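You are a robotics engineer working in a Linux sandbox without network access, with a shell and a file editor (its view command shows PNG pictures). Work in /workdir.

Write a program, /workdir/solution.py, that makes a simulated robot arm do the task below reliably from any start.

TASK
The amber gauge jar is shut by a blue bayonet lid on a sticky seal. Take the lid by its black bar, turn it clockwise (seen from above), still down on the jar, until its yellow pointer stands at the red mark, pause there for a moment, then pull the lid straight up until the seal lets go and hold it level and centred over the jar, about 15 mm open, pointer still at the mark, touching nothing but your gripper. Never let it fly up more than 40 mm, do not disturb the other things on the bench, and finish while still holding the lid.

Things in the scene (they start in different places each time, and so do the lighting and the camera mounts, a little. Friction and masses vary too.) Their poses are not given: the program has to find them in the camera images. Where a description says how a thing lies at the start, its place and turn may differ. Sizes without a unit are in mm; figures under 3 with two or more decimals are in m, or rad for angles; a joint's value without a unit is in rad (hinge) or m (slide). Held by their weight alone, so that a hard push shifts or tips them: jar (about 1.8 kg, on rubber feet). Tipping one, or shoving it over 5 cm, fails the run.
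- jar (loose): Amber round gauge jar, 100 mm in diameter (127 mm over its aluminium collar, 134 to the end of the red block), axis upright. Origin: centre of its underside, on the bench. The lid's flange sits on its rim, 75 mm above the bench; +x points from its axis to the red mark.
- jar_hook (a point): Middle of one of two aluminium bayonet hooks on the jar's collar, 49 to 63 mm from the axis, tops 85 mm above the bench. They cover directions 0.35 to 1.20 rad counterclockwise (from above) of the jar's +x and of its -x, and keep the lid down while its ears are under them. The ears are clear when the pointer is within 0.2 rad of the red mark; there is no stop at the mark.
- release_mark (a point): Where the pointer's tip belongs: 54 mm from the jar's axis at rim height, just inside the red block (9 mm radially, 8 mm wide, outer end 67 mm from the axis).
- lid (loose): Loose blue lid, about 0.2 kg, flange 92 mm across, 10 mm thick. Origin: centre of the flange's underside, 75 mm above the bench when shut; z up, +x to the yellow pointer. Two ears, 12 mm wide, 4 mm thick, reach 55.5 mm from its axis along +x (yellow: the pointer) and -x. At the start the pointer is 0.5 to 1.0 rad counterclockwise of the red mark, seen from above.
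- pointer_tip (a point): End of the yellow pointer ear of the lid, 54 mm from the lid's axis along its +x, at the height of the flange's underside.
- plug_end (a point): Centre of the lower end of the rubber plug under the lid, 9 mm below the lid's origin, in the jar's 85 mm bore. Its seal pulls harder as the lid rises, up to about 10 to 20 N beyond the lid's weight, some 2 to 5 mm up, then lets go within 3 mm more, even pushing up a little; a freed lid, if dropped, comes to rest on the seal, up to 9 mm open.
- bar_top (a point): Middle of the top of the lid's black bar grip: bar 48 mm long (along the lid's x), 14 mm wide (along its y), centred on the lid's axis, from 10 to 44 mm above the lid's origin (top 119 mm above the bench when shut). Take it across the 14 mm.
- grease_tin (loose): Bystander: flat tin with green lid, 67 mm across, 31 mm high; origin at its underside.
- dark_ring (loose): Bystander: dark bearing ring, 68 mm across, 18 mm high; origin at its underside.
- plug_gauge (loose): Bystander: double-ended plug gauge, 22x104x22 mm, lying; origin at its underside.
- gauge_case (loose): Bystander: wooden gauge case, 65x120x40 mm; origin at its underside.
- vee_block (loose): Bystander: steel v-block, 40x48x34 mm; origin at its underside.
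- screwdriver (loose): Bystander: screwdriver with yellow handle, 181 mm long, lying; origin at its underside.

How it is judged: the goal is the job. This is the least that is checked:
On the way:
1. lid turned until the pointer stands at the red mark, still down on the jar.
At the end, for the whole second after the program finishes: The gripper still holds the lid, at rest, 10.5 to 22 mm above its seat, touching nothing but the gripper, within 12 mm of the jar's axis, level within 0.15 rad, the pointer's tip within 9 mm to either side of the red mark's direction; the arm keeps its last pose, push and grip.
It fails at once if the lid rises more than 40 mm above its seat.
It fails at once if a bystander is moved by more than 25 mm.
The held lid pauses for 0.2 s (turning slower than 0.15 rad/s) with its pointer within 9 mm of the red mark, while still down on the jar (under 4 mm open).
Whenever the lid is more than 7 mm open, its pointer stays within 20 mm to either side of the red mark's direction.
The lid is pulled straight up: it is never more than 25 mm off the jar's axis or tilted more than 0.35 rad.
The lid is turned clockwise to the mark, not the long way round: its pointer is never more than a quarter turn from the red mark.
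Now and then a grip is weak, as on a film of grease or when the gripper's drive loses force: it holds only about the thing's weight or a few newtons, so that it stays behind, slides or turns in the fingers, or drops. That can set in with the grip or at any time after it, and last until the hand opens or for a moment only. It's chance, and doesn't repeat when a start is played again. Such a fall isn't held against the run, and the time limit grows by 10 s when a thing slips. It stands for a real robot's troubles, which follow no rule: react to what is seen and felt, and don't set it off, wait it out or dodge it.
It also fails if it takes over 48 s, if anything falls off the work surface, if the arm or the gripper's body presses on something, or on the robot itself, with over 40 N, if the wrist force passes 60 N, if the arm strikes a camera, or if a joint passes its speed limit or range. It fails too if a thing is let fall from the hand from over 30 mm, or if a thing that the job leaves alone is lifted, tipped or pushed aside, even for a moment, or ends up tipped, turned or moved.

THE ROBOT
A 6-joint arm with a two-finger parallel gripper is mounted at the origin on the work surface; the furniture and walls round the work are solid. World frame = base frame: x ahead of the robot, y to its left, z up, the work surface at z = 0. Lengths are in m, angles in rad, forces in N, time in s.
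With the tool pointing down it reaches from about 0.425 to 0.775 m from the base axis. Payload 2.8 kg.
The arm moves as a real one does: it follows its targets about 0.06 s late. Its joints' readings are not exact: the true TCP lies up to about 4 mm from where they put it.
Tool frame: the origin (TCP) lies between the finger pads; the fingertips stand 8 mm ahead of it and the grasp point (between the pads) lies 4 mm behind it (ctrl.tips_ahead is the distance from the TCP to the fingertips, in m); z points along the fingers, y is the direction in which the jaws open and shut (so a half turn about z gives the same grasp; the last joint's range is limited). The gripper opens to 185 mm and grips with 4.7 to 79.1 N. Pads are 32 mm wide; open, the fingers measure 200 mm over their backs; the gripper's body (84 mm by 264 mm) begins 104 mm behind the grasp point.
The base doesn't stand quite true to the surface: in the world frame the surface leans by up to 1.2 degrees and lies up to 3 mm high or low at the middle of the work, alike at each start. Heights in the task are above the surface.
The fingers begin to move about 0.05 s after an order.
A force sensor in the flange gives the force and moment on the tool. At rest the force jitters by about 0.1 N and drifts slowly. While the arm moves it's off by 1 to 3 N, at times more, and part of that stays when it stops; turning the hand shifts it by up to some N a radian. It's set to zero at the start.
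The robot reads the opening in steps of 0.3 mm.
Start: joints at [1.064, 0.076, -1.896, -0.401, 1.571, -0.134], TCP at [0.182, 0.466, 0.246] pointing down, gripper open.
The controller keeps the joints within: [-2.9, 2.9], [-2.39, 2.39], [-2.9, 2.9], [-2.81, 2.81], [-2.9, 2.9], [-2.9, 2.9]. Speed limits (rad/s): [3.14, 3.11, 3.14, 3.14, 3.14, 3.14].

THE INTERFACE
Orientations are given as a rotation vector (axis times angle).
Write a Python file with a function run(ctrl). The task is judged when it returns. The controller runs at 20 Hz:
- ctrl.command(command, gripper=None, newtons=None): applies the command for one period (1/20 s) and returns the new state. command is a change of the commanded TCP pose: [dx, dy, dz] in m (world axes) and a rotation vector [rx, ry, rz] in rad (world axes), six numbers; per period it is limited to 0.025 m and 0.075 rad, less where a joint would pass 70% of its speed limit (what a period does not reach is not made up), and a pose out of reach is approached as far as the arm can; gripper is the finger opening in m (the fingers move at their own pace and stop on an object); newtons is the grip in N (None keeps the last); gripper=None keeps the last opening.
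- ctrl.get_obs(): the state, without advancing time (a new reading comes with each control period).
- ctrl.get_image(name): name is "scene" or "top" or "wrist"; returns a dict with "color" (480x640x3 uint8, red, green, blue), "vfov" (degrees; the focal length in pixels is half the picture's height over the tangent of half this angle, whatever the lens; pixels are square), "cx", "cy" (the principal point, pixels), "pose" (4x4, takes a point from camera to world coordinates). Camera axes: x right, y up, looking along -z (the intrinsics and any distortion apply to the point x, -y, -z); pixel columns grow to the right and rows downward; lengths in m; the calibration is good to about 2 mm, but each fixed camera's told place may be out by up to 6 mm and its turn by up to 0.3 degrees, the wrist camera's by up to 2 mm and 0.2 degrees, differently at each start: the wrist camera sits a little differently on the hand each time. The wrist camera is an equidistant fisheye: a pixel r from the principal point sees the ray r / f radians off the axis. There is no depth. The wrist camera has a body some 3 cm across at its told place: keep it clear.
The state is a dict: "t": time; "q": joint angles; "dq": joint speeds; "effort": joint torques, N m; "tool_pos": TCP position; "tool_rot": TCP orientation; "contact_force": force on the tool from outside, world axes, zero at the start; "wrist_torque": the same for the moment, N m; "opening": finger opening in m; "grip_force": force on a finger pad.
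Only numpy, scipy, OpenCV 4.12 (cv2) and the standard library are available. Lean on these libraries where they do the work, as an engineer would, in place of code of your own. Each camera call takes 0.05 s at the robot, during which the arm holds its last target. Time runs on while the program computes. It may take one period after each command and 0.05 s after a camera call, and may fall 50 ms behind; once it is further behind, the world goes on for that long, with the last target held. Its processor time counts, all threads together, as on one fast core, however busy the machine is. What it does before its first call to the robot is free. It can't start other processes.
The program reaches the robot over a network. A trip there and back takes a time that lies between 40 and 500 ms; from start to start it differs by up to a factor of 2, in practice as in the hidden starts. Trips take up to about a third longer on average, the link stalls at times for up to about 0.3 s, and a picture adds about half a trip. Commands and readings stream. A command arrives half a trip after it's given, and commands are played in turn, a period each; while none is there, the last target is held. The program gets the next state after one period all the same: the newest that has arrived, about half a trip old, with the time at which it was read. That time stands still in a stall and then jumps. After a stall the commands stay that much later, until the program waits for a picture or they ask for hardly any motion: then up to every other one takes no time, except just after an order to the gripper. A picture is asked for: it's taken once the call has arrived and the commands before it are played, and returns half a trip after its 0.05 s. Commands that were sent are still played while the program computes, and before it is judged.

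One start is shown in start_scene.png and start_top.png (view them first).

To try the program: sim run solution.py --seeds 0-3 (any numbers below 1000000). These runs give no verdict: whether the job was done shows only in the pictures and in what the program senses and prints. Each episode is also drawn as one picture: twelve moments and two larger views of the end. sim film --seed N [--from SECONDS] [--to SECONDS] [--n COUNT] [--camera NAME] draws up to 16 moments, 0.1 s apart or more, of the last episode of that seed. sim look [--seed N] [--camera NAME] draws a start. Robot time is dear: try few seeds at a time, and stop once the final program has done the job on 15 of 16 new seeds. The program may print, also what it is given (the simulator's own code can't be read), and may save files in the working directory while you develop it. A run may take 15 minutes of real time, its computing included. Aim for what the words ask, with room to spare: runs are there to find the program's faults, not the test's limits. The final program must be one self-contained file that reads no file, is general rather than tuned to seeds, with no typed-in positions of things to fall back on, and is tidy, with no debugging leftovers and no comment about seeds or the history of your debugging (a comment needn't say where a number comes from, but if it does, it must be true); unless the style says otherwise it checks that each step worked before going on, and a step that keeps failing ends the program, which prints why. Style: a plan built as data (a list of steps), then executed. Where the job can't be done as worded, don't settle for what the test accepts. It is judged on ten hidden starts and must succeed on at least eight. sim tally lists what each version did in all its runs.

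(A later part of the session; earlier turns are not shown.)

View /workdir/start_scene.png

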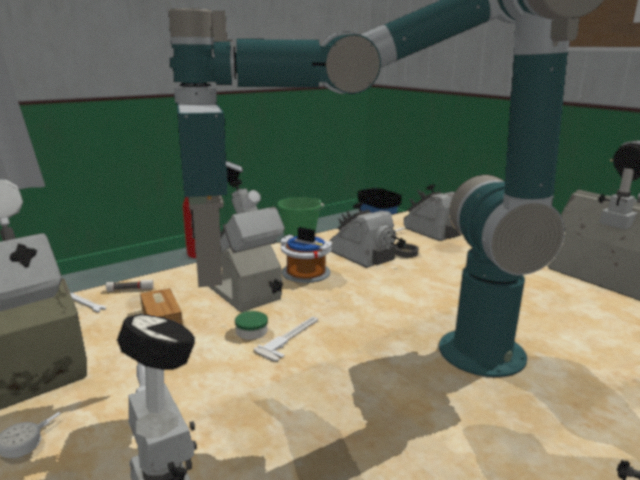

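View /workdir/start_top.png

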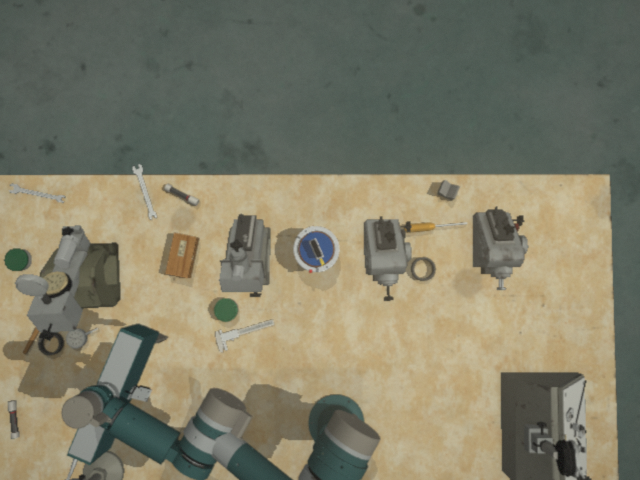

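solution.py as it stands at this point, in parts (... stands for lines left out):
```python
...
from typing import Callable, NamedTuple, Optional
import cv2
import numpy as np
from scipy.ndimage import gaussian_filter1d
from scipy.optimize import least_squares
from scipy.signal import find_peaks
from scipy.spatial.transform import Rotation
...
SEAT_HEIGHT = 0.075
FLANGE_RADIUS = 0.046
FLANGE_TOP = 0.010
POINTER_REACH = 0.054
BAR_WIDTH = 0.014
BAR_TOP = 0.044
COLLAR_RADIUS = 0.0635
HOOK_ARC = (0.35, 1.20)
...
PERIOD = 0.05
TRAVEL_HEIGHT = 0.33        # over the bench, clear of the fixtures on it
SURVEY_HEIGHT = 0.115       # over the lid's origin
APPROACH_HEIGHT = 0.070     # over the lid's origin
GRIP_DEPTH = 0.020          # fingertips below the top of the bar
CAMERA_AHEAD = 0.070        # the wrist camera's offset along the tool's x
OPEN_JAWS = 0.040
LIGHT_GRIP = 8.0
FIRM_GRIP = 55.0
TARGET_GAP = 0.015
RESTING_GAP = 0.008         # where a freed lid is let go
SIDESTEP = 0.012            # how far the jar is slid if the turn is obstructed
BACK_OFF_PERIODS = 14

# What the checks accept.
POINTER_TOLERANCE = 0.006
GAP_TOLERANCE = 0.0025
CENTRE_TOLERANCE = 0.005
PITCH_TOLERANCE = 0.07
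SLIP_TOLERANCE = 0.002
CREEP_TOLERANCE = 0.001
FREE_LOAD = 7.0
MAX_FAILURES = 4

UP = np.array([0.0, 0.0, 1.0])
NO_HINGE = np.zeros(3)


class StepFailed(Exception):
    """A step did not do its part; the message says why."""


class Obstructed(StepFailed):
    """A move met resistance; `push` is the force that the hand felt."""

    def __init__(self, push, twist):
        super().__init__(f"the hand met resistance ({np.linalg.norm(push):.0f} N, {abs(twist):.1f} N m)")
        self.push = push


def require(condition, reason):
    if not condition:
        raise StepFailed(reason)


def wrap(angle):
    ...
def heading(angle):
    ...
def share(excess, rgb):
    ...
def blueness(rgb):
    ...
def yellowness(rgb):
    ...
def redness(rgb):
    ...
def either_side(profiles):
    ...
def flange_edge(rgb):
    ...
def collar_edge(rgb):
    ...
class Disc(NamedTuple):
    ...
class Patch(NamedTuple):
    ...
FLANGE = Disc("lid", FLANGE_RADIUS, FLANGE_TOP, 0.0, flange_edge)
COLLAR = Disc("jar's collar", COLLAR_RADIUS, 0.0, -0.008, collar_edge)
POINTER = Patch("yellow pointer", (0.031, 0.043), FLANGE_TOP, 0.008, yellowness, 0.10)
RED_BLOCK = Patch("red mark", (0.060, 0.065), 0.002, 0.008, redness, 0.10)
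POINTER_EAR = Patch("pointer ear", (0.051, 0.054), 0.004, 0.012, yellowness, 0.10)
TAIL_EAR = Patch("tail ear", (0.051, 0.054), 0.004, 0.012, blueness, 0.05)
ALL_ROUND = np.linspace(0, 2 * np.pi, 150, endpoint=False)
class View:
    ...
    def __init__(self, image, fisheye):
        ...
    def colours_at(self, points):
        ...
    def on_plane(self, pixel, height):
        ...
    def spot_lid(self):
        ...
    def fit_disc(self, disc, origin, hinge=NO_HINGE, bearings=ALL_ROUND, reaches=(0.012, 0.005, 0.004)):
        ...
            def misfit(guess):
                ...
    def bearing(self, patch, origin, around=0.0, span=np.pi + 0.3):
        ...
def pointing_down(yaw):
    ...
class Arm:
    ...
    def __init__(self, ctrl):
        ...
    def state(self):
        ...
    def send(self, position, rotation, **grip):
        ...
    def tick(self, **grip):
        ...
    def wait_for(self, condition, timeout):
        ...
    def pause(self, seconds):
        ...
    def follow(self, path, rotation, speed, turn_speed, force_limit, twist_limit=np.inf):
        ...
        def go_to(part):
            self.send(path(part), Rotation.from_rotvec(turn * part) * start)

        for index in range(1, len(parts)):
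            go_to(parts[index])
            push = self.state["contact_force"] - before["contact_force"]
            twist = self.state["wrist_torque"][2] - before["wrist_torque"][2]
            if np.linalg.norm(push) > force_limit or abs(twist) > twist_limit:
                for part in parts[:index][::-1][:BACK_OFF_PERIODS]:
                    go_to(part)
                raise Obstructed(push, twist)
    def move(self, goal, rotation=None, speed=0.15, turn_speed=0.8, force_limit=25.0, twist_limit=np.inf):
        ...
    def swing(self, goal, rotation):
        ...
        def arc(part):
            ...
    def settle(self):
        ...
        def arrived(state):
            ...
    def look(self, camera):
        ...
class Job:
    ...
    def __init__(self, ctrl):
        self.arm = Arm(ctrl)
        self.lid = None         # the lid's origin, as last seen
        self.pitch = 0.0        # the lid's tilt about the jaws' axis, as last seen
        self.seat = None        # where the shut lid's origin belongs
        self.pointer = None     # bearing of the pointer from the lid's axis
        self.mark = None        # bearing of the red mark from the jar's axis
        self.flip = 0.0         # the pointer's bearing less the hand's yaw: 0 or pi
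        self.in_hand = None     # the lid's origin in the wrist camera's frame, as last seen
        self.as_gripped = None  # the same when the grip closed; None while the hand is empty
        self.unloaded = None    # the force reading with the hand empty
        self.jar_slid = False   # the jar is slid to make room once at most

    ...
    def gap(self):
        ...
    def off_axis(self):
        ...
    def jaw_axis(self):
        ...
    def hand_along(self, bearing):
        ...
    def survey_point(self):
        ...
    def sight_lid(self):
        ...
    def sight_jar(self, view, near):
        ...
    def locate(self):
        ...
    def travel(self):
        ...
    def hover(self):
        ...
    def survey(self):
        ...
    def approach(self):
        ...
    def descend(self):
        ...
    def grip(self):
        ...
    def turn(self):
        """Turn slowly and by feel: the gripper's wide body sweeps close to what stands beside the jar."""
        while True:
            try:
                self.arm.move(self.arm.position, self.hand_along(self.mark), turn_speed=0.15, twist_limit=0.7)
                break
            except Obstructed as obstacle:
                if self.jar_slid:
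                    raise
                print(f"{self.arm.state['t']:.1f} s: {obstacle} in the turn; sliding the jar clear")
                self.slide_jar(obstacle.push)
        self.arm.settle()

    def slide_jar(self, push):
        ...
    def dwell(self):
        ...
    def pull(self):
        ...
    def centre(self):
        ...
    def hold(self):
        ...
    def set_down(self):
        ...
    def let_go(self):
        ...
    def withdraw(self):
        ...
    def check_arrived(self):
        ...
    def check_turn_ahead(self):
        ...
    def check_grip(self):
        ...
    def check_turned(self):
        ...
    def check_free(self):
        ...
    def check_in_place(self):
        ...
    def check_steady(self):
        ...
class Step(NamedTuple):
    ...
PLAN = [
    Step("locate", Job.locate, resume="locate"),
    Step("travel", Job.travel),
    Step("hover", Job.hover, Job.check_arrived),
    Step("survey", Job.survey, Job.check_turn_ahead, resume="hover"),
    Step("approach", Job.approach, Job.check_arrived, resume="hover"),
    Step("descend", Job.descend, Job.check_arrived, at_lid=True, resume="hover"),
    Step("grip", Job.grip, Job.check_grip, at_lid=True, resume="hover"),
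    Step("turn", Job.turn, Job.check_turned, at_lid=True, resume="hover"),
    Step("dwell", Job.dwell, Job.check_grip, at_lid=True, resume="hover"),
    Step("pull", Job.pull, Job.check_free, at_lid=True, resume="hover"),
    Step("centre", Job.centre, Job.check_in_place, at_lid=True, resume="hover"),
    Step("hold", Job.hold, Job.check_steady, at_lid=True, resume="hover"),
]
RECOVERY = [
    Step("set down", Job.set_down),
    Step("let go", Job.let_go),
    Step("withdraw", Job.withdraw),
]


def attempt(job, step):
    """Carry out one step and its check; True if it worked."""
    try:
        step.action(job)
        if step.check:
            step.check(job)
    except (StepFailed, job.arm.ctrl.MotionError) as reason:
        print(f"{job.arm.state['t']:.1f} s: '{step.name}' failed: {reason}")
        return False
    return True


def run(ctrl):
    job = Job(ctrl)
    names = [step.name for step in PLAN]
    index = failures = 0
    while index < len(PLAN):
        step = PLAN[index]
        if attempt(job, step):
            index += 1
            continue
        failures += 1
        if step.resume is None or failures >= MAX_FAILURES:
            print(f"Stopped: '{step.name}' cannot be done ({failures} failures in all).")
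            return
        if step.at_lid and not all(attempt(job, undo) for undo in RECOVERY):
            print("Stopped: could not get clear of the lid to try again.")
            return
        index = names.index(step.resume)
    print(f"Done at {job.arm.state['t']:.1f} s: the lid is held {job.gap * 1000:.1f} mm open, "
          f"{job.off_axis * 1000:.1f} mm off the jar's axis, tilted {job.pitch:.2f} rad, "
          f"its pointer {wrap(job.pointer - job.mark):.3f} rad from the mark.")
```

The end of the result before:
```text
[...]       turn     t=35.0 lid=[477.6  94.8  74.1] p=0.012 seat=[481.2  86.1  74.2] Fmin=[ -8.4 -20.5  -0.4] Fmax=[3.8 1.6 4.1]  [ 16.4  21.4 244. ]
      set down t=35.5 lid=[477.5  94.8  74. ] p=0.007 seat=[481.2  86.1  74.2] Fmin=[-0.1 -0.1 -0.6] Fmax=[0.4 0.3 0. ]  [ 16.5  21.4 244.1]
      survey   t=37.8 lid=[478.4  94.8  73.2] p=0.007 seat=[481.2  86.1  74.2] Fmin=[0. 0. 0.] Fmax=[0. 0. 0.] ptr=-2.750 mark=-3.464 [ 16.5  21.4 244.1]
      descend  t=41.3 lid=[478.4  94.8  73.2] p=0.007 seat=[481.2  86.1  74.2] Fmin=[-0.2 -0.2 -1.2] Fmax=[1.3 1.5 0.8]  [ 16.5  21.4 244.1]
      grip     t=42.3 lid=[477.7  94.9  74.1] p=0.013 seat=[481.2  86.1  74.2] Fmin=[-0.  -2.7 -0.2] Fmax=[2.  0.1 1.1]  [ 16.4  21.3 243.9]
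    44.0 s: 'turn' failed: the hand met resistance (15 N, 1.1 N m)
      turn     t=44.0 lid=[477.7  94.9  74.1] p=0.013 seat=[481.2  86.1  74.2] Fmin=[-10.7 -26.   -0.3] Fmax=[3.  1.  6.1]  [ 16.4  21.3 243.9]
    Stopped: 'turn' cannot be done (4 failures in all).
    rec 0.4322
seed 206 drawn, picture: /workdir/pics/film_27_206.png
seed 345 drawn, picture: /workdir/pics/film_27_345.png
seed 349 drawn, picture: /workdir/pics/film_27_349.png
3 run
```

```bash
cd /workdir; python3 - <<'E'
import pickle,glob,os,numpy as np,cv2
from scipy.spatial.transform import Rotation as R
np.set_printoptions(precision=2,suppress=True,linewidth=200)
I,L=pickle.load(open('dev/rec/0.4411.pkl','rb'))
for o in [o for t,o in L if t=='descend'][22:50]: print(round(o['t'],2),o['tool_pos']*1000,round(R.from_rotvec(o['tool_rot']).as_euler('xyz')[2],3),o['contact_force'],o['wrist_torque'])
D=pickle.load(open('dev/p1.pkl','rb'))
cv2.imwrite('m.png',cv2.resize(D[-1][1]['color'][70:330,180:400,::-1],None,fx=5,fy=5,interpolation=cv2.INTER_CUBIC))
E
```

View /workdir/m.png

```text
6.85 [489.05 102.47 124.77] 0.485 [0.09 1.45 1.05] [-0.12 -0.   -0.06]
6.89 [489.02 102.47 123.53] 0.485 [-0.29  1.01  1.48] [-0.12  0.   -0.06]
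6.95 [489.   102.47 121.81] 0.485 [-0.59  0.94  0.55] [-0.09 -0.05 -0.08]
7.0 [488.98 102.47 120.35] 0.485 [-0.4   1.32  0.61] [-0.1  -0.02 -0.07]
7.05 [488.98 102.47 118.94] 0.485 [-0.61  1.55  0.5 ] [-0.12 -0.02 -0.07]
7.1 [488.96 102.46 117.54] 0.485 [-0.17  1.24  0.63] [-0.11  0.02 -0.05]
7.15 [488.95 102.46 116.19] 0.485 [-0.74  0.96  0.74] [-0.11  0.   -0.05]
7.2 [488.95 102.46 114.89] 0.485 [-1.2   0.81  0.9 ] [-0.1  -0.02 -0.07]
7.25 [488.94 102.46 113.65] 0.485 [-0.44  0.54  1.  ] [-0.1  -0.   -0.06]
7.3 [488.92 102.46 112.46] 0.485 [-0.96  1.32  1.11] [-0.12 -0.02 -0.07]
7.35 [488.88 102.46 111.42] 0.485 [-0.58  0.85  0.94] [-0.11 -0.01 -0.06]
7.4 [488.95 102.46 110.51] 0.485 [-1.05  0.31  0.95] [-0.1  -0.02 -0.08]
7.44 [488.97 102.46 109.74] 0.485 [-0.65  0.94  0.65] [-0.11 -0.02 -0.06]
7.5 [488.99 102.45 108.74] 0.485 [-1.87 -0.99  1.74] [-0.11  0.15  0.13]
7.55 [489.09 102.42 108.1 ] 0.485 [-4.88 -5.3   5.31] [-0.16  0.51  0.54]
7.6 [489.26 102.41 107.67] 0.485 [-6.82 -8.23  8.62] [-0.23  0.87  0.95]
7.65 [489.42 102.39 107.37] 0.485 [ -8.59 -11.12  10.51] [-0.27  1.14  1.26]
7.7 [489.55 102.38 107.16] 0.485 [ -9.41 -12.79  12.09] [-0.31  1.34  1.46]
7.75 [489.54 102.35 107.05] 0.485 [ -7.53 -11.69   9.17] [-0.62  0.93  1.11]
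7.79 [489.52 102.33 107.03] 0.485 [ -6.92 -11.97   8.06] [-0.77  0.88  1.1 ]
7.85 [489.52 102.33 107.03] 0.485 [ -6.8  -12.06   7.63] [-0.84  0.87  1.12]
7.9 [489.45 102.33 106.99] 0.485 [ -4.53 -11.7    9.35] [-0.61  0.63  0.81]
7.93 [489.05 102.33 106.84] 0.485 [-3.03 -8.37  5.25] [-0.7   0.33  0.52]
8.0 [487.84 102.36 106.55] 0.485 [-1.82 -0.57  0.84] [-0.25  0.05  0.06]
8.05 [486.94 102.31 106.65] 0.485 [-1.12  1.11 -0.14] [-0.11 -0.06 -0.08]
8.09 [486.22 102.27 107.03] 0.485 [-1.14  1.62 -0.63] [-0.11 -0.01 -0.09]
8.15 [486.23 102.27 108.66] 0.485 [-1.14  1.48 -0.69] [-0.06 -0.03 -0.07]
8.17 [486.41 102.28 109.3 ] 0.485 [-0.9   1.38 -0.41] [-0.07 -0.02 -0.06]
```

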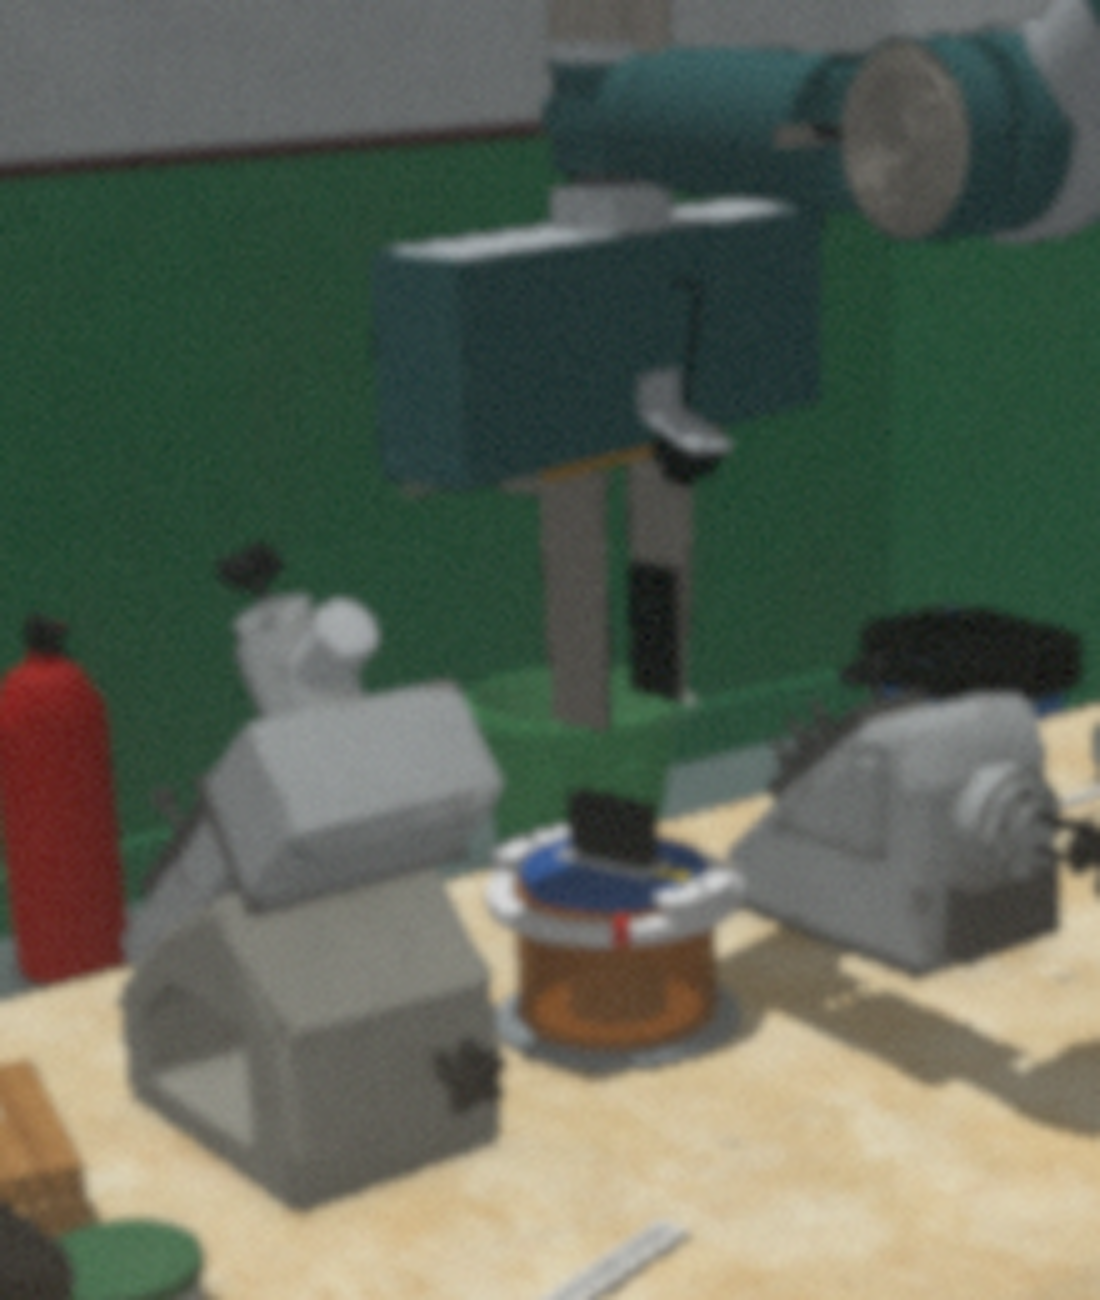

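```bash
cd /workdir; python3 - <<'E'
s=open('solution.py').read()
def rep(a,b):
    global s
    assert s.count(a)==1,a
    s=s.replace(a,b)
i=s.index("class Obstructed");j=s.index("def require(")
s=s[:i]+'class Obstructed(StepFailed):\n    """A move met resistance and was backed off."""\n\n\n'+s[j:]
rep('''            push = self.state["contact_force"] - before["contact_force"]
            twist = self.state["wrist_torque"][2] - before["wrist_torque"][2]
            if np.linalg.norm(push) > force_limit or abs(twist) > twist_limit:
''','''            push = np.linalg.norm(self.state["contact_force"] - before["contact_force"])
            twist = abs(self.state["wrist_torque"][2] - before["wrist_torque"][2])
            if push > force_limit or twist > twist_limit:
''')
rep("raise Obstructed(push, twist)",'raise Obstructed(f"something is in the hand\'s way ({push:.0f} N, {twist:.1f} N m)")')
i=s.index("        while True:");j=s.index("    def dwell")
s=s[:i]+'''        self.arm.move(self.arm.position, self.hand_along(self.mark), turn_speed=0.15, twist_limit=0.7)
        self.arm.settle()

'''+s[j:]
rep("        self.jar_slid = False   # the jar is slid to make room once at most\n","")
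rep("SIDESTEP = 0.012            # how far the jar is slid if the turn is obstructed\nBACK_OFF_PERIODS = 14\n","BACK_OFF_PERIODS = 14       # how much of an obstructed move is retraced\n")
rep("MAX_FAILURES = 4\n","MAX_FAILURES = 4\nMAX_OBSTRUCTIONS = 2\n")
i=s.index("def attempt(");j=s.index('    print(f"Done at')
s=s[:i]+'''def attempt(job, step):
    """Carry out one step and its check; return why it failed, or None if it worked."""
    try:
        step.action(job)
        if step.check:
            step.check(job)
    except (StepFailed, job.arm.ctrl.MotionError) as reason:
        print(f"{job.arm.state['t']:.1f} s: '{step.name}' failed: {reason}")
        return reason
    return None


def run(ctrl):
    job = Job(ctrl)
    names = [step.name for step in PLAN]
    index, failures = 0, []
    while index < len(PLAN):
        step = PLAN[index]
        failure = attempt(job, step)
        if failure is None:
            index += 1
            continue
        failures.append(failure)
        obstructions = sum(isinstance(reason, Obstructed) for reason in failures)
        if step.resume is None or len(failures) >= MAX_FAILURES or obstructions >= MAX_OBSTRUCTIONS:
            print(f"Stopped at '{step.name}': {failure}.")
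            return
        if step.at_lid and any(attempt(job, undo) for undo in RECOVERY):
            print("Stopped: could not get clear of the lid to try again.")
            return
        index = names.index(step.resume)
'''+s[j:]
open('solution.py','w').write(s)
E
python3 -m pyflakes solution.py 2>/dev/null; sim run solution.py --seeds 500-507
```

```text
seed 500: ran (24.84 s)
  peaks (forces smoothed over 0.04 s; joint_speed as a share of its limit): {'wrist_N': 16.07, 'joint_speed': 0.27}
  printed:
    Done at 23.5 s: the lid is held 15.2 mm open, 0.2 mm off the jar's axis, tilted 0.00 rad, its pointer -0.003 rad from the mark.
seed 501: ran (25.79 s)
  peaks (forces smoothed over 0.04 s; joint_speed as a share of its limit): {'wrist_N': 14.36, 'joint_speed': 0.26}
  printed:
    Done at 24.4 s: the lid is held 15.0 mm open, 0.1 mm off the jar's axis, tilted -0.02 rad, its pointer -0.004 rad from the mark.
seed 502: ran (25.92 s)
  peaks (forces smoothed over 0.04 s; joint_speed as a share of its limit): {'wrist_N': 14.27, 'joint_speed': 0.26}
  printed:
    Done at 24.6 s: the lid is held 15.4 mm open, 0.4 mm off the jar's axis, tilted -0.01 rad, its pointer -0.003 rad from the mark.
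seed 503: ran (23.64 s)
  peaks (forces smoothed over 0.04 s; joint_speed as a share of its limit): {'wrist_N': 16.21, 'joint_speed': 0.28}
  printed:
    Done at 22.3 s: the lid is held 15.2 mm open, 0.4 mm off the jar's axis, tilted -0.02 rad, its pointer 0.001 rad from the mark.
seed 504: ran (25.45 s)
  peaks (forces smoothed over 0.04 s; joint_speed as a share of its limit): {'wrist_N': 14.25, 'joint_speed': 0.26}
  printed:
    Done at 24.1 s: the lid is held 15.1 mm open, 0.3 mm off the jar's axis, tilted 0.01 rad, its pointer -0.001 rad from the mark.
seed 505: ran (23.74 s)
  peaks (forces smoothed over 0.04 s; joint_speed as a share of its limit): {'wrist_N': 15.92, 'joint_speed': 0.24}
  printed:
    Done at 22.4 s: the lid is held 14.9 mm open, 0.3 mm off the jar's axis, tilted -0.01 rad, its pointer -0.001 rad from the mark.
seed 506: ran (23.18 s)
  peaks (forces smoothed over 0.04 s; joint_speed as a share of its limit): {'wrist_N': 12.54, 'joint_speed': 0.26}
  printed:
    Done at 21.9 s: the lid is held 15.0 mm open, 0.1 mm off the jar's axis, tilted -0.01 rad, its pointer -0.001 rad from the mark.
seed 507: ran (22.82 s)
  peaks (forces smoothed over 0.04 s; joint_speed as a share of its limit): {'wrist_N': 15.48, 'joint_speed': 0.29}
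  printed:
    Done at 21.5 s: the lid is held 15.0 mm open, 0.1 mm off the jar's axis, tilted -0.02 rad, its pointer 0.002 rad from the mark.
seed 500 drawn, picture: /workdir/pics/film_35_500.png
seed 501 drawn, picture: /workdir/pics/film_35_501.png
seed 502 drawn, picture: /workdir/pics/film_35_502.png
seed 503 drawn, picture: /workdir/pics/film_35_503.png
seed 504 drawn, picture: /workdir/pics/film_35_504.png
seed 505 drawn, picture: /workdir/pics/film_35_505.png
seed 506 drawn, picture: /workdir/pics/film_35_506.png
seed 507 drawn, picture: /workdir/pics/film_35_507.png
8 run
```

```bash
cd /workdir; sim run solution.py --seeds 508-515 | grep -v drawn; python3 - <<'E'
import cv2,glob,numpy as np
W=[];S=[]
for s in range(500,516):
    im=cv2.imread(glob.glob(f'pics/film_*_{s}.png')[0])
    W.append(cv2.putText(cv2.resize(im[850:980,240:390],None,fx=2.4,fy=2.4,interpolation=cv2.INTER_CUBIC),str(s),(5,22),0,.8,(0,0,255),2))
cv2.imwrite('m.png',np.vstack([np.hstack(W[k:k+4]) for k in range(0,16,4)]))
E
```

View /workdir/m.png

```text
seed 508: ran (23.69 s)
  peaks (forces smoothed over 0.04 s; joint_speed as a share of its limit): {'wrist_N': 15.56, 'joint_speed': 0.27}
  printed:
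    Done at 22.3 s: the lid is held 15.0 mm open, 0.2 mm off the jar's axis, tilted -0.01 rad, its pointer 0.002 rad from the mark.
seed 509: ran (23.17 s)
  peaks (forces smoothed over 0.04 s; joint_speed as a share of its limit): {'wrist_N': 13.01, 'joint_speed': 0.28}
  printed:
    Done at 21.8 s: the lid is held 15.0 mm open, 0.0 mm off the jar's axis, tilted -0.00 rad, its pointer -0.002 rad from the mark.
seed 510: ran (25.89 s)
  peaks (forces smoothed over 0.04 s; joint_speed as a share of its limit): {'wrist_N': 17.14, 'joint_speed': 0.25}
  printed:
    Done at 24.6 s: the lid is held 15.4 mm open, 0.4 mm off the jar's axis, tilted 0.01 rad, its pointer 0.001 rad from the mark.
seed 511: ran (22.07 s)
  peaks (forces smoothed over 0.04 s; joint_speed as a share of its limit): {'wrist_N': 14.44, 'joint_speed': 0.26}
  printed:
    Done at 20.7 s: the lid is held 15.3 mm open, 0.3 mm off the jar's axis, tilted -0.00 rad, its pointer 0.003 rad from the mark.
seed 512: ran (24.68 s)
  peaks (forces smoothed over 0.04 s; joint_speed as a share of its limit): {'wrist_N': 16.54, 'joint_speed': 0.25}
  printed:
    Done at 23.3 s: the lid is held 15.2 mm open, 0.3 mm off the jar's axis, tilted -0.01 rad, its pointer 0.002 rad from the mark.
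seed 513: ran (24.28 s)
  peaks (forces smoothed over 0.04 s; joint_speed as a share of its limit): {'wrist_N': 16.19, 'joint_speed': 0.25}
  printed:
    Done at 22.9 s: the lid is held 15.2 mm open, 0.4 mm off the jar's axis, tilted -0.03 rad, its pointer -0.001 rad from the mark.
seed 514: ran (23.47 s)
  peaks (forces smoothed over 0.04 s; joint_speed as a share of its limit): {'wrist_N': 16.49, 'joint_speed': 0.24}
  printed:
    Done at 22.1 s: the lid is held 15.2 mm open, 0.4 mm off the jar's axis, tilted -0.00 rad, its pointer 0.003 rad from the mark.
seed 515: ran (24.1 s)
  peaks (forces smoothed over 0.04 s; joint_speed as a share of its limit): {'wrist_N': 14.94, 'joint_speed': 0.24}
  printed:
    Done at 22.8 s: the lid is held 15.2 mm open, 0.4 mm off the jar's axis, tilted -0.00 rad, its pointer 0.002 rad from the mark.
8 run
```

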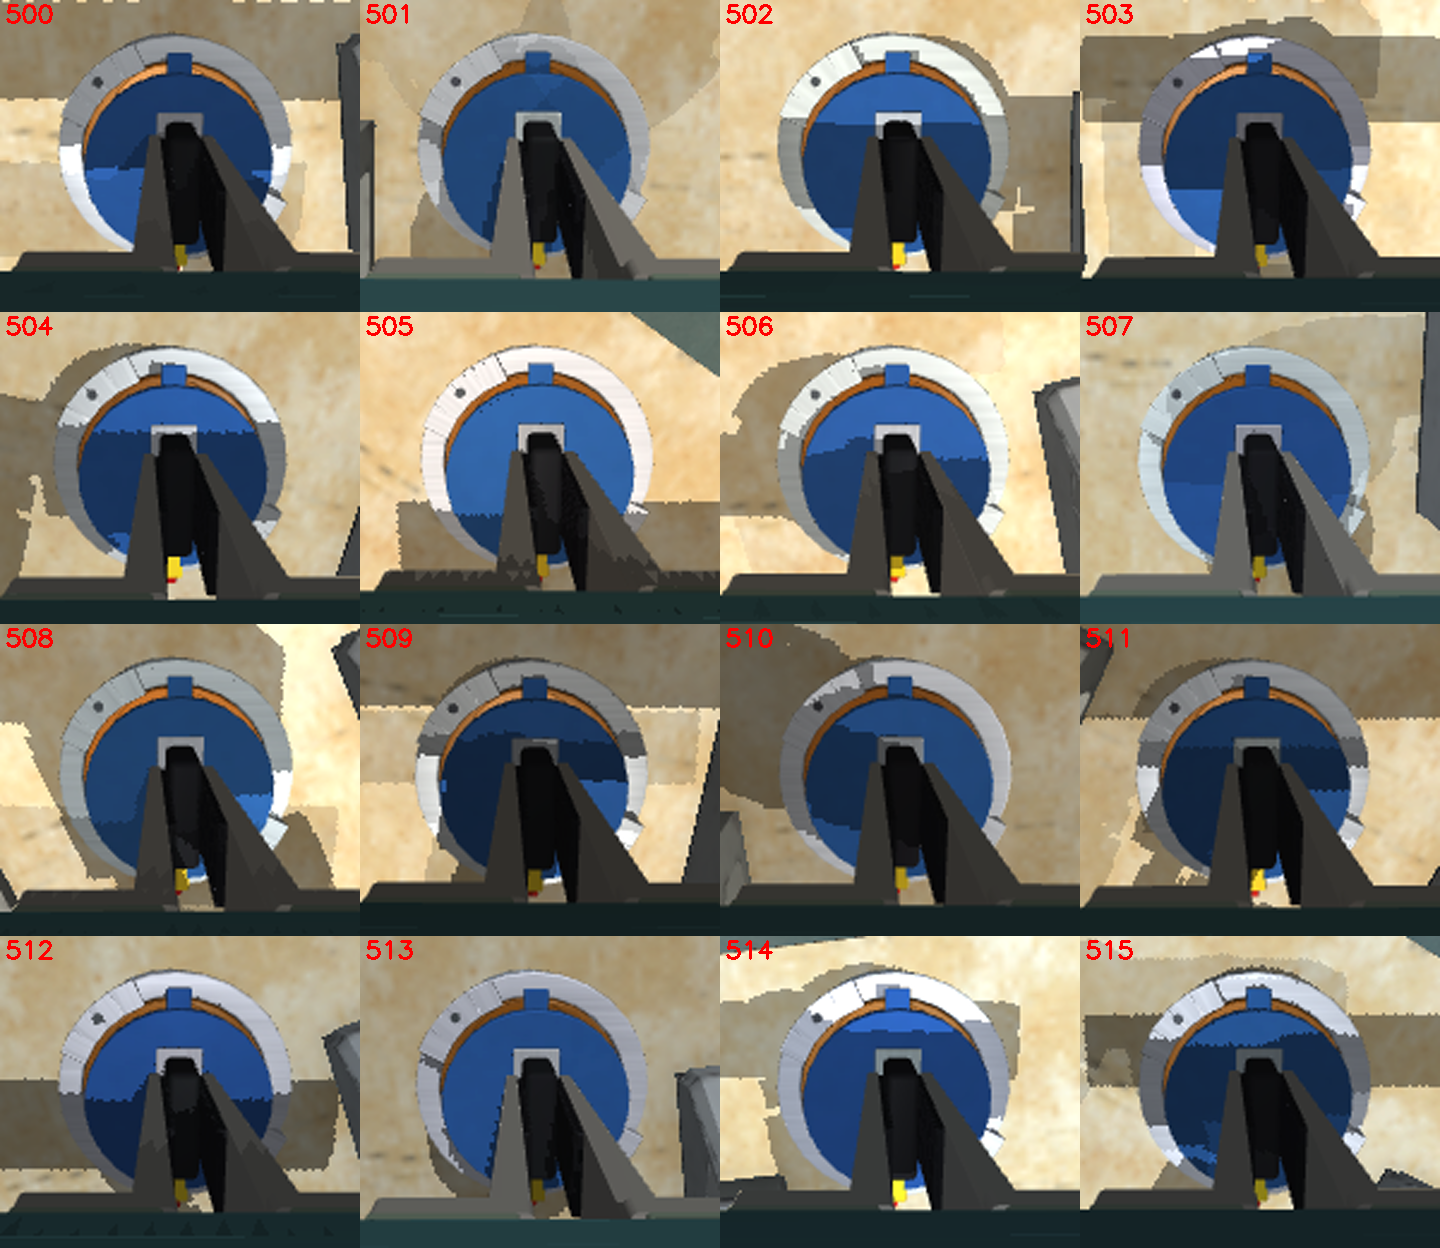

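```bash
cd /workdir; sim run solution.py --seeds 206; sim tally; grep -nE "seed|open\(|pickle|dev" solution.py; sed -n '/^class Job/,$p' solution.py | head -150 | tail -75
```

```text
seed 206: stopped at 11.86 s: the arm or the gripper's body pressed on something with over 40 N (gripper body/arm wrist3 on frame_gauge_c12) (11.86 s)
  peaks (forces smoothed over 0.04 s; joint_speed as a share of its limit): {'wrist_N': 35.72, 'joint_speed': 0.28}
seed 206 drawn, picture: /workdir/pics/film_44_206.png
1 run
versions 1-2: 2 runs
version 3, dev/p2.py: 1 runs, on seeds 0; peak wrist force 17 N, highest fall 0 mm, largest shift of a thing to be left alone 0 mm
version 4, dev/r.py: 3 runs, on seeds 42,79,91; peak wrist force 17 N, highest fall 0 mm, largest shift of a thing to be left alone 0 mm
version 5, dev/r.py: 2 runs, on seeds 79,91; peak wrist force 19 N, highest fall 0 mm, largest shift of a thing to be left alone 0 mm
version 6, dev/rA.py: 1 runs, on seeds 1; peak wrist force 16 N, highest fall 0 mm, largest shift of a thing to be left alone 0 mm
version 7, dev/rB.py: 1 runs, on seeds 2; peak wrist force 18 N, highest fall 3 mm, largest shift of a thing to be left alone 0 mm
version 8, dev/rB.py: 2 runs, on seeds 2-3; peak wrist force 25 N, highest fall 2 mm, largest shift of a thing to be left alone 0 mm
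version 9, dev/rB.py: 1 runs, on seeds 3; peak wrist force 16 N, highest fall 3 mm, largest shift of a thing to be left alone 0 mm
version 10, dev/rC.py: 2 runs, on seeds 2,4; peak wrist force 17 N, highest fall 2 mm, largest shift of a thing to be left alone 0 mm
version 11, solution.py: 8 runs, on seeds 200-207; peak wrist force 36 N, highest fall 0 mm, largest shift of a thing to be left alone 0 mm
version 12, dev/r.py: 1 runs, on seeds 206; peak wrist force 24 N, highest fall 0 mm, largest shift of a thing to be left alone 0 mm
version 13, dev/r.py: 3 runs, on seeds 206,345,349; peak wrist force 35 N, highest fall 0 mm, largest shift of a thing to be left alone 0 mm
version 14, solution.py as it stands: 17 runs, on seeds 206,500-515; peak wrist force 36 N, highest fall 1 mm, largest shift of a thing to be left alone 0 mm
        # A dropped lid may lie off the jar's axis.
        axis = lid if self.seat is None else self.sight_jar(view, self.seat)
        self.mark = view.bearing(RED_BLOCK, axis, around=self.pointer - 0.5, span=1.0)

    def approach(self):
        self.arm.move(self.lid + APPROACH_HEIGHT * UP, self.hand_along(self.pointer), speed=0.09)

    def descend(self):
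        height = BAR_TOP - GRIP_DEPTH + self.arm.ctrl.tips_ahead
        self.arm.move(self.lid + height * UP, speed=0.02, force_limit=8.0)

    def grip(self):
        self.unloaded = self.arm.pause(0.15)
        self.arm.tick(gripper=0.0, newtons=LIGHT_GRIP)
        self.arm.wait_for(lambda state: state["opening"] < BAR_WIDTH + 0.002, 1.5)
        self.arm.tick(gripper=0.0, newtons=FIRM_GRIP)
        self.arm.wait_for(lambda state: state["grip_force"] > 0.9 * FIRM_GRIP, 1.0)
        self.sight_lid()
        self.as_gripped = self.in_hand
        if self.seat is None:
            self.seat = self.lid

    def turn(self):
        """Turn slowly and by feel: the gripper's wide body sweeps close to what stands beside the jar."""
        self.arm.move(self.arm.position, self.hand_along(self.mark), turn_speed=0.15, twist_limit=0.7)
        self.arm.settle()

    def dwell(self):
        self.arm.pause(0.5)

    def pull(self):
        """Pull slowly, which lessens the arm's sideways stray and its drag on the jar."""
        height = self.arm.state["tool_pos"][2] + TARGET_GAP - self.gap
        self.arm.move(np.r_[self.arm.position[:2], height], speed=0.003, force_limit=38.0)
        self.arm.settle()

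    def centre(self):
        """Bring the freed lid over the jar's axis, and level it if it was picked up askew."""
        askew = abs(self.pitch) > PITCH_TOLERANCE / 2
        correction = Rotation.from_rotvec(-self.pitch * self.jaw_axis * askew)
        goal = self.seat + TARGET_GAP * UP + correction.apply(self.arm.position - self.lid)
        self.arm.move(goal, correction * self.arm.rotation, speed=0.006, turn_speed=0.12, force_limit=15.0)
        self.arm.settle()

    def hold(self):
        self.arm.pause(0.3)

    def set_down(self):
        """Lower a lid that is still up in the fingers to its seal."""
        if self.as_gripped is not None:
            self.arm.pause(0.2)
            self.sight_lid()
            if self.gap > RESTING_GAP + 0.001:
                self.arm.move(self.arm.position - (self.gap - RESTING_GAP) * UP, speed=0.008)
                self.arm.pause(0.3)

    def let_go(self):
        self.as_gripped = None
        opening = max(OPEN_JAWS, self.arm.state["opening"] + 0.015)
        self.arm.tick(gripper=opening)
        require(self.arm.wait_for(lambda state: state["opening"] > opening - 0.005, 2.0),
                "the hand did not open")

    def withdraw(self):
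        self.arm.move(np.r_[self.arm.position[:2], self.lid[2] + APPROACH_HEIGHT], speed=0.07)
        x, y, _ = self.arm.rotation.apply([1, 0, 0])
        self.pointer = np.arctan2(y, x) + self.flip

    # Checks

    def check_arrived(self):
        self.arm.settle()

    def check_turn_ahead(self):
        ahead = wrap(self.pointer - self.mark)
```

```bash
cd /workdir; python3 - <<'E'
import pickle,numpy as np
from scipy.spatial.transform import Rotation as R
np.set_printoptions(precision=1,suppress=True,linewidth=200)
for k in('0.4342','0.4322'):
    I,L=pickle.load(open(f'dev/rec/{k}.pkl','rb'));T=[o for t,o in L if t=='turn']
    i=next(i for i,o in enumerate(T) if abs(o['wrist_torque'][2]-T[0]['wrist_torque'][2])>.7);print(k)
    for o in T[i-3:i+17]: print(round(o['t'],2),o['tool_pos']*1000,round(R.from_rotvec(o['tool_rot']).as_euler('xyz')[2],3),o['contact_force'],o['wrist_torque'])
E
```

```text
0.4342
11.45 [488.9  98.8 104.7] 0.478 [ 0.9 -2.3  2.6] [-0.9 -0.4  0.1]
11.5 [488.8  98.8 104.7] 0.468 [ 1.2 -2.7  2.8] [-1.  -0.4  0.1]
11.55 [488.9  98.6 104.7] 0.459 [-1.8 -7.9  3.8] [-1.3  0.   0.7]
11.6 [488.8  98.1 104.6] 0.451 [ -6.6 -15.2   6.5] [-1.5  0.7  1.7]
11.64 [488.7  97.7 104.6] 0.444 [ -9.9 -19.2  10.8] [-1.7  1.   2.3]
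11.7 [488.8  97.  104.5] 0.43 [ -4.8 -21.    5.5] [-2.2  0.3  1.7]
11.75 [488.9  96.3 104.5] 0.418 [ -3.5 -23.3   5.2] [-2.4  0.2  1.7]
11.79 [488.9  96.  104.4] 0.41 [ -7.7 -27.    6. ] [-2.4  0.8  2.3]
11.85 [488.7  95.6 104.3] 0.4 [-14.1 -32.5  13.2] [-2.1  1.8  3.3]
11.9 [488.7  95.  104.2] 0.387 [ -8.6 -30.1   6.9] [-2.7  0.9  2.3]
11.95 [488.8  94.7 104.2] 0.38 [  5.8 -24.1   1.8] [-2.2 -0.5  0.1]
12.0 [488.8  94.8 104.2] 0.384 [  4.1 -16.2   3.5] [-1.3 -0.1 -0.1]
12.05 [488.7  95.2 104.2] 0.395 [-0.2 -9.9  3. ] [-0.9  0.4 -0.1]
12.1 [488.7  95.7 104.2] 0.405 [-1.3 -4.5  3.8] [-0.5  0.5 -0. ]
12.15 [488.6  96.1 104.2] 0.416 [-0.4 -0.3  3.4] [-0.3  0.2 -0. ]
12.2 [488.6  96.4 104.2] 0.428 [-0.1 -0.3  3.4] [-0.3  0.1 -0. ]
12.24 [488.6  96.7 104.2] 0.438 [-0.1  0.4  3.2] [-0.3  0.  -0. ]
12.29 [488.5  97.2 104.2] 0.45 [-0.4  0.3  3.3] [-0.3  0.   0. ]
12.35 [488.4  97.6 104.2] 0.463 [ 0.2 -0.   3. ] [-0.4 -0.1 -0. ]
12.39 [488.4  97.9 104.2] 0.472 [ 1.3 -0.4  2.1] [-0.4 -0.3 -0. ]
0.4322
11.67 [476.8  97.  105.7] 0.397 [-1.8 -0.1  3.4] [-0.9 -0.2  0.2]
11.72 [476.8  97.  105.8] 0.387 [-2.3 -0.1  3.8] [-0.9 -0.2  0.1]
11.75 [476.8  97.  105.8] 0.38 [-2.8 -1.1  4.1] [-0.9 -0.1  0.3]
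11.81 [476.9  96.7 105.8] 0.371 [-10.9  -8.4   9.3] [-0.9  1.   1.5]
11.86 [476.9  96.3 105.8] 0.363 [-17.4 -15.   15.1] [-0.9  1.8  2.6]
11.91 [477.   95.5 105.7] 0.351 [-11.6 -18.    9.5] [-1.6  0.9  1.8]
11.97 [477.2  94.7 105.8] 0.333 [  0.  -16.3   2.9] [-1.6 -0.8  0.6]
12.02 [477.4  94.4 105.8] 0.326 [  2.5 -11.9   3.1] [-0.7 -0.6  0. ]
12.06 [477.4  94.4 105.8] 0.327 [ 1.9 -8.6  2. ] [-0.6 -0.5 -0.1]
12.11 [477.3  94.6 105.8] 0.337 [-3.2 -1.5  3.1] [-0.1  0.2 -0.1]
12.17 [477.3  94.9 105.8] 0.35 [-1.9  3.8  3. ] [ 0.2 -0.  -0. ]
12.21 [477.3  95.1 105.8] 0.359 [-2.3  3.4  3.4] [ 0.1  0.  -0. ]
12.26 [477.3  95.1 105.8] 0.37 [-2.5  3.8  3.1] [ 0.1  0.1 -0. ]
12.32 [477.2  95.2 105.8] 0.383 [-2.2  3.1  4. ] [ 0.1  0.  -0. ]
12.37 [477.2  95.4 105.8] 0.394 [-2.   2.8  2.7] [-0. -0. -0.]
12.42 [477.2  95.6 105.8] 0.405 [-1.4  2.6  2.5] [-0.1 -0.1 -0. ]
12.46 [477.1  95.8 105.8] 0.414 [-1.6  2.7  1.9] [-0.1 -0.  -0. ]
12.52 [477.1  96.1 105.8] 0.426 [-2.1  2.4  2.8] [-0.1  0.  -0. ]
12.55 [477.   96.2 105.8] 0.432 [-2.   1.7  3. ] [-0.1  0.   0. ]
12.62 [477.   96.4 105.8] 0.446 [-1.6  1.2  1.2] [-0.2 -0.1 -0. ]
```

```bash
cd /workdir; cat solution.py dev/wrap.py dev/fC.py > dev/rC.py; sim run dev/rC.py --seeds 516 | grep -vE "^      "; rm -rf __pycache__ m.png m2.png; ls
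```

```text
seed 516: ran (40.73 s, 0.06 s of it while the program computed)
  peaks (forces smoothed over 0.04 s; joint_speed as a share of its limit): {'wrist_N': 14.6, 'joint_speed': 0.27}
  printed:
    24.9 s: 'hold' failed: the lid slid 8.4 mm in the fingers
    Done at 39.4 s: the lid is held 15.3 mm open, 0.7 mm off the jar's axis, tilted -0.00 rad, its pointer -0.003 rad from the mark.
    rec 0.4518
seed 516 drawn, picture: /workdir/pics/film_45_516.png
1 run
dev
pics
solution.py
start_scene.png
start_top.png
```

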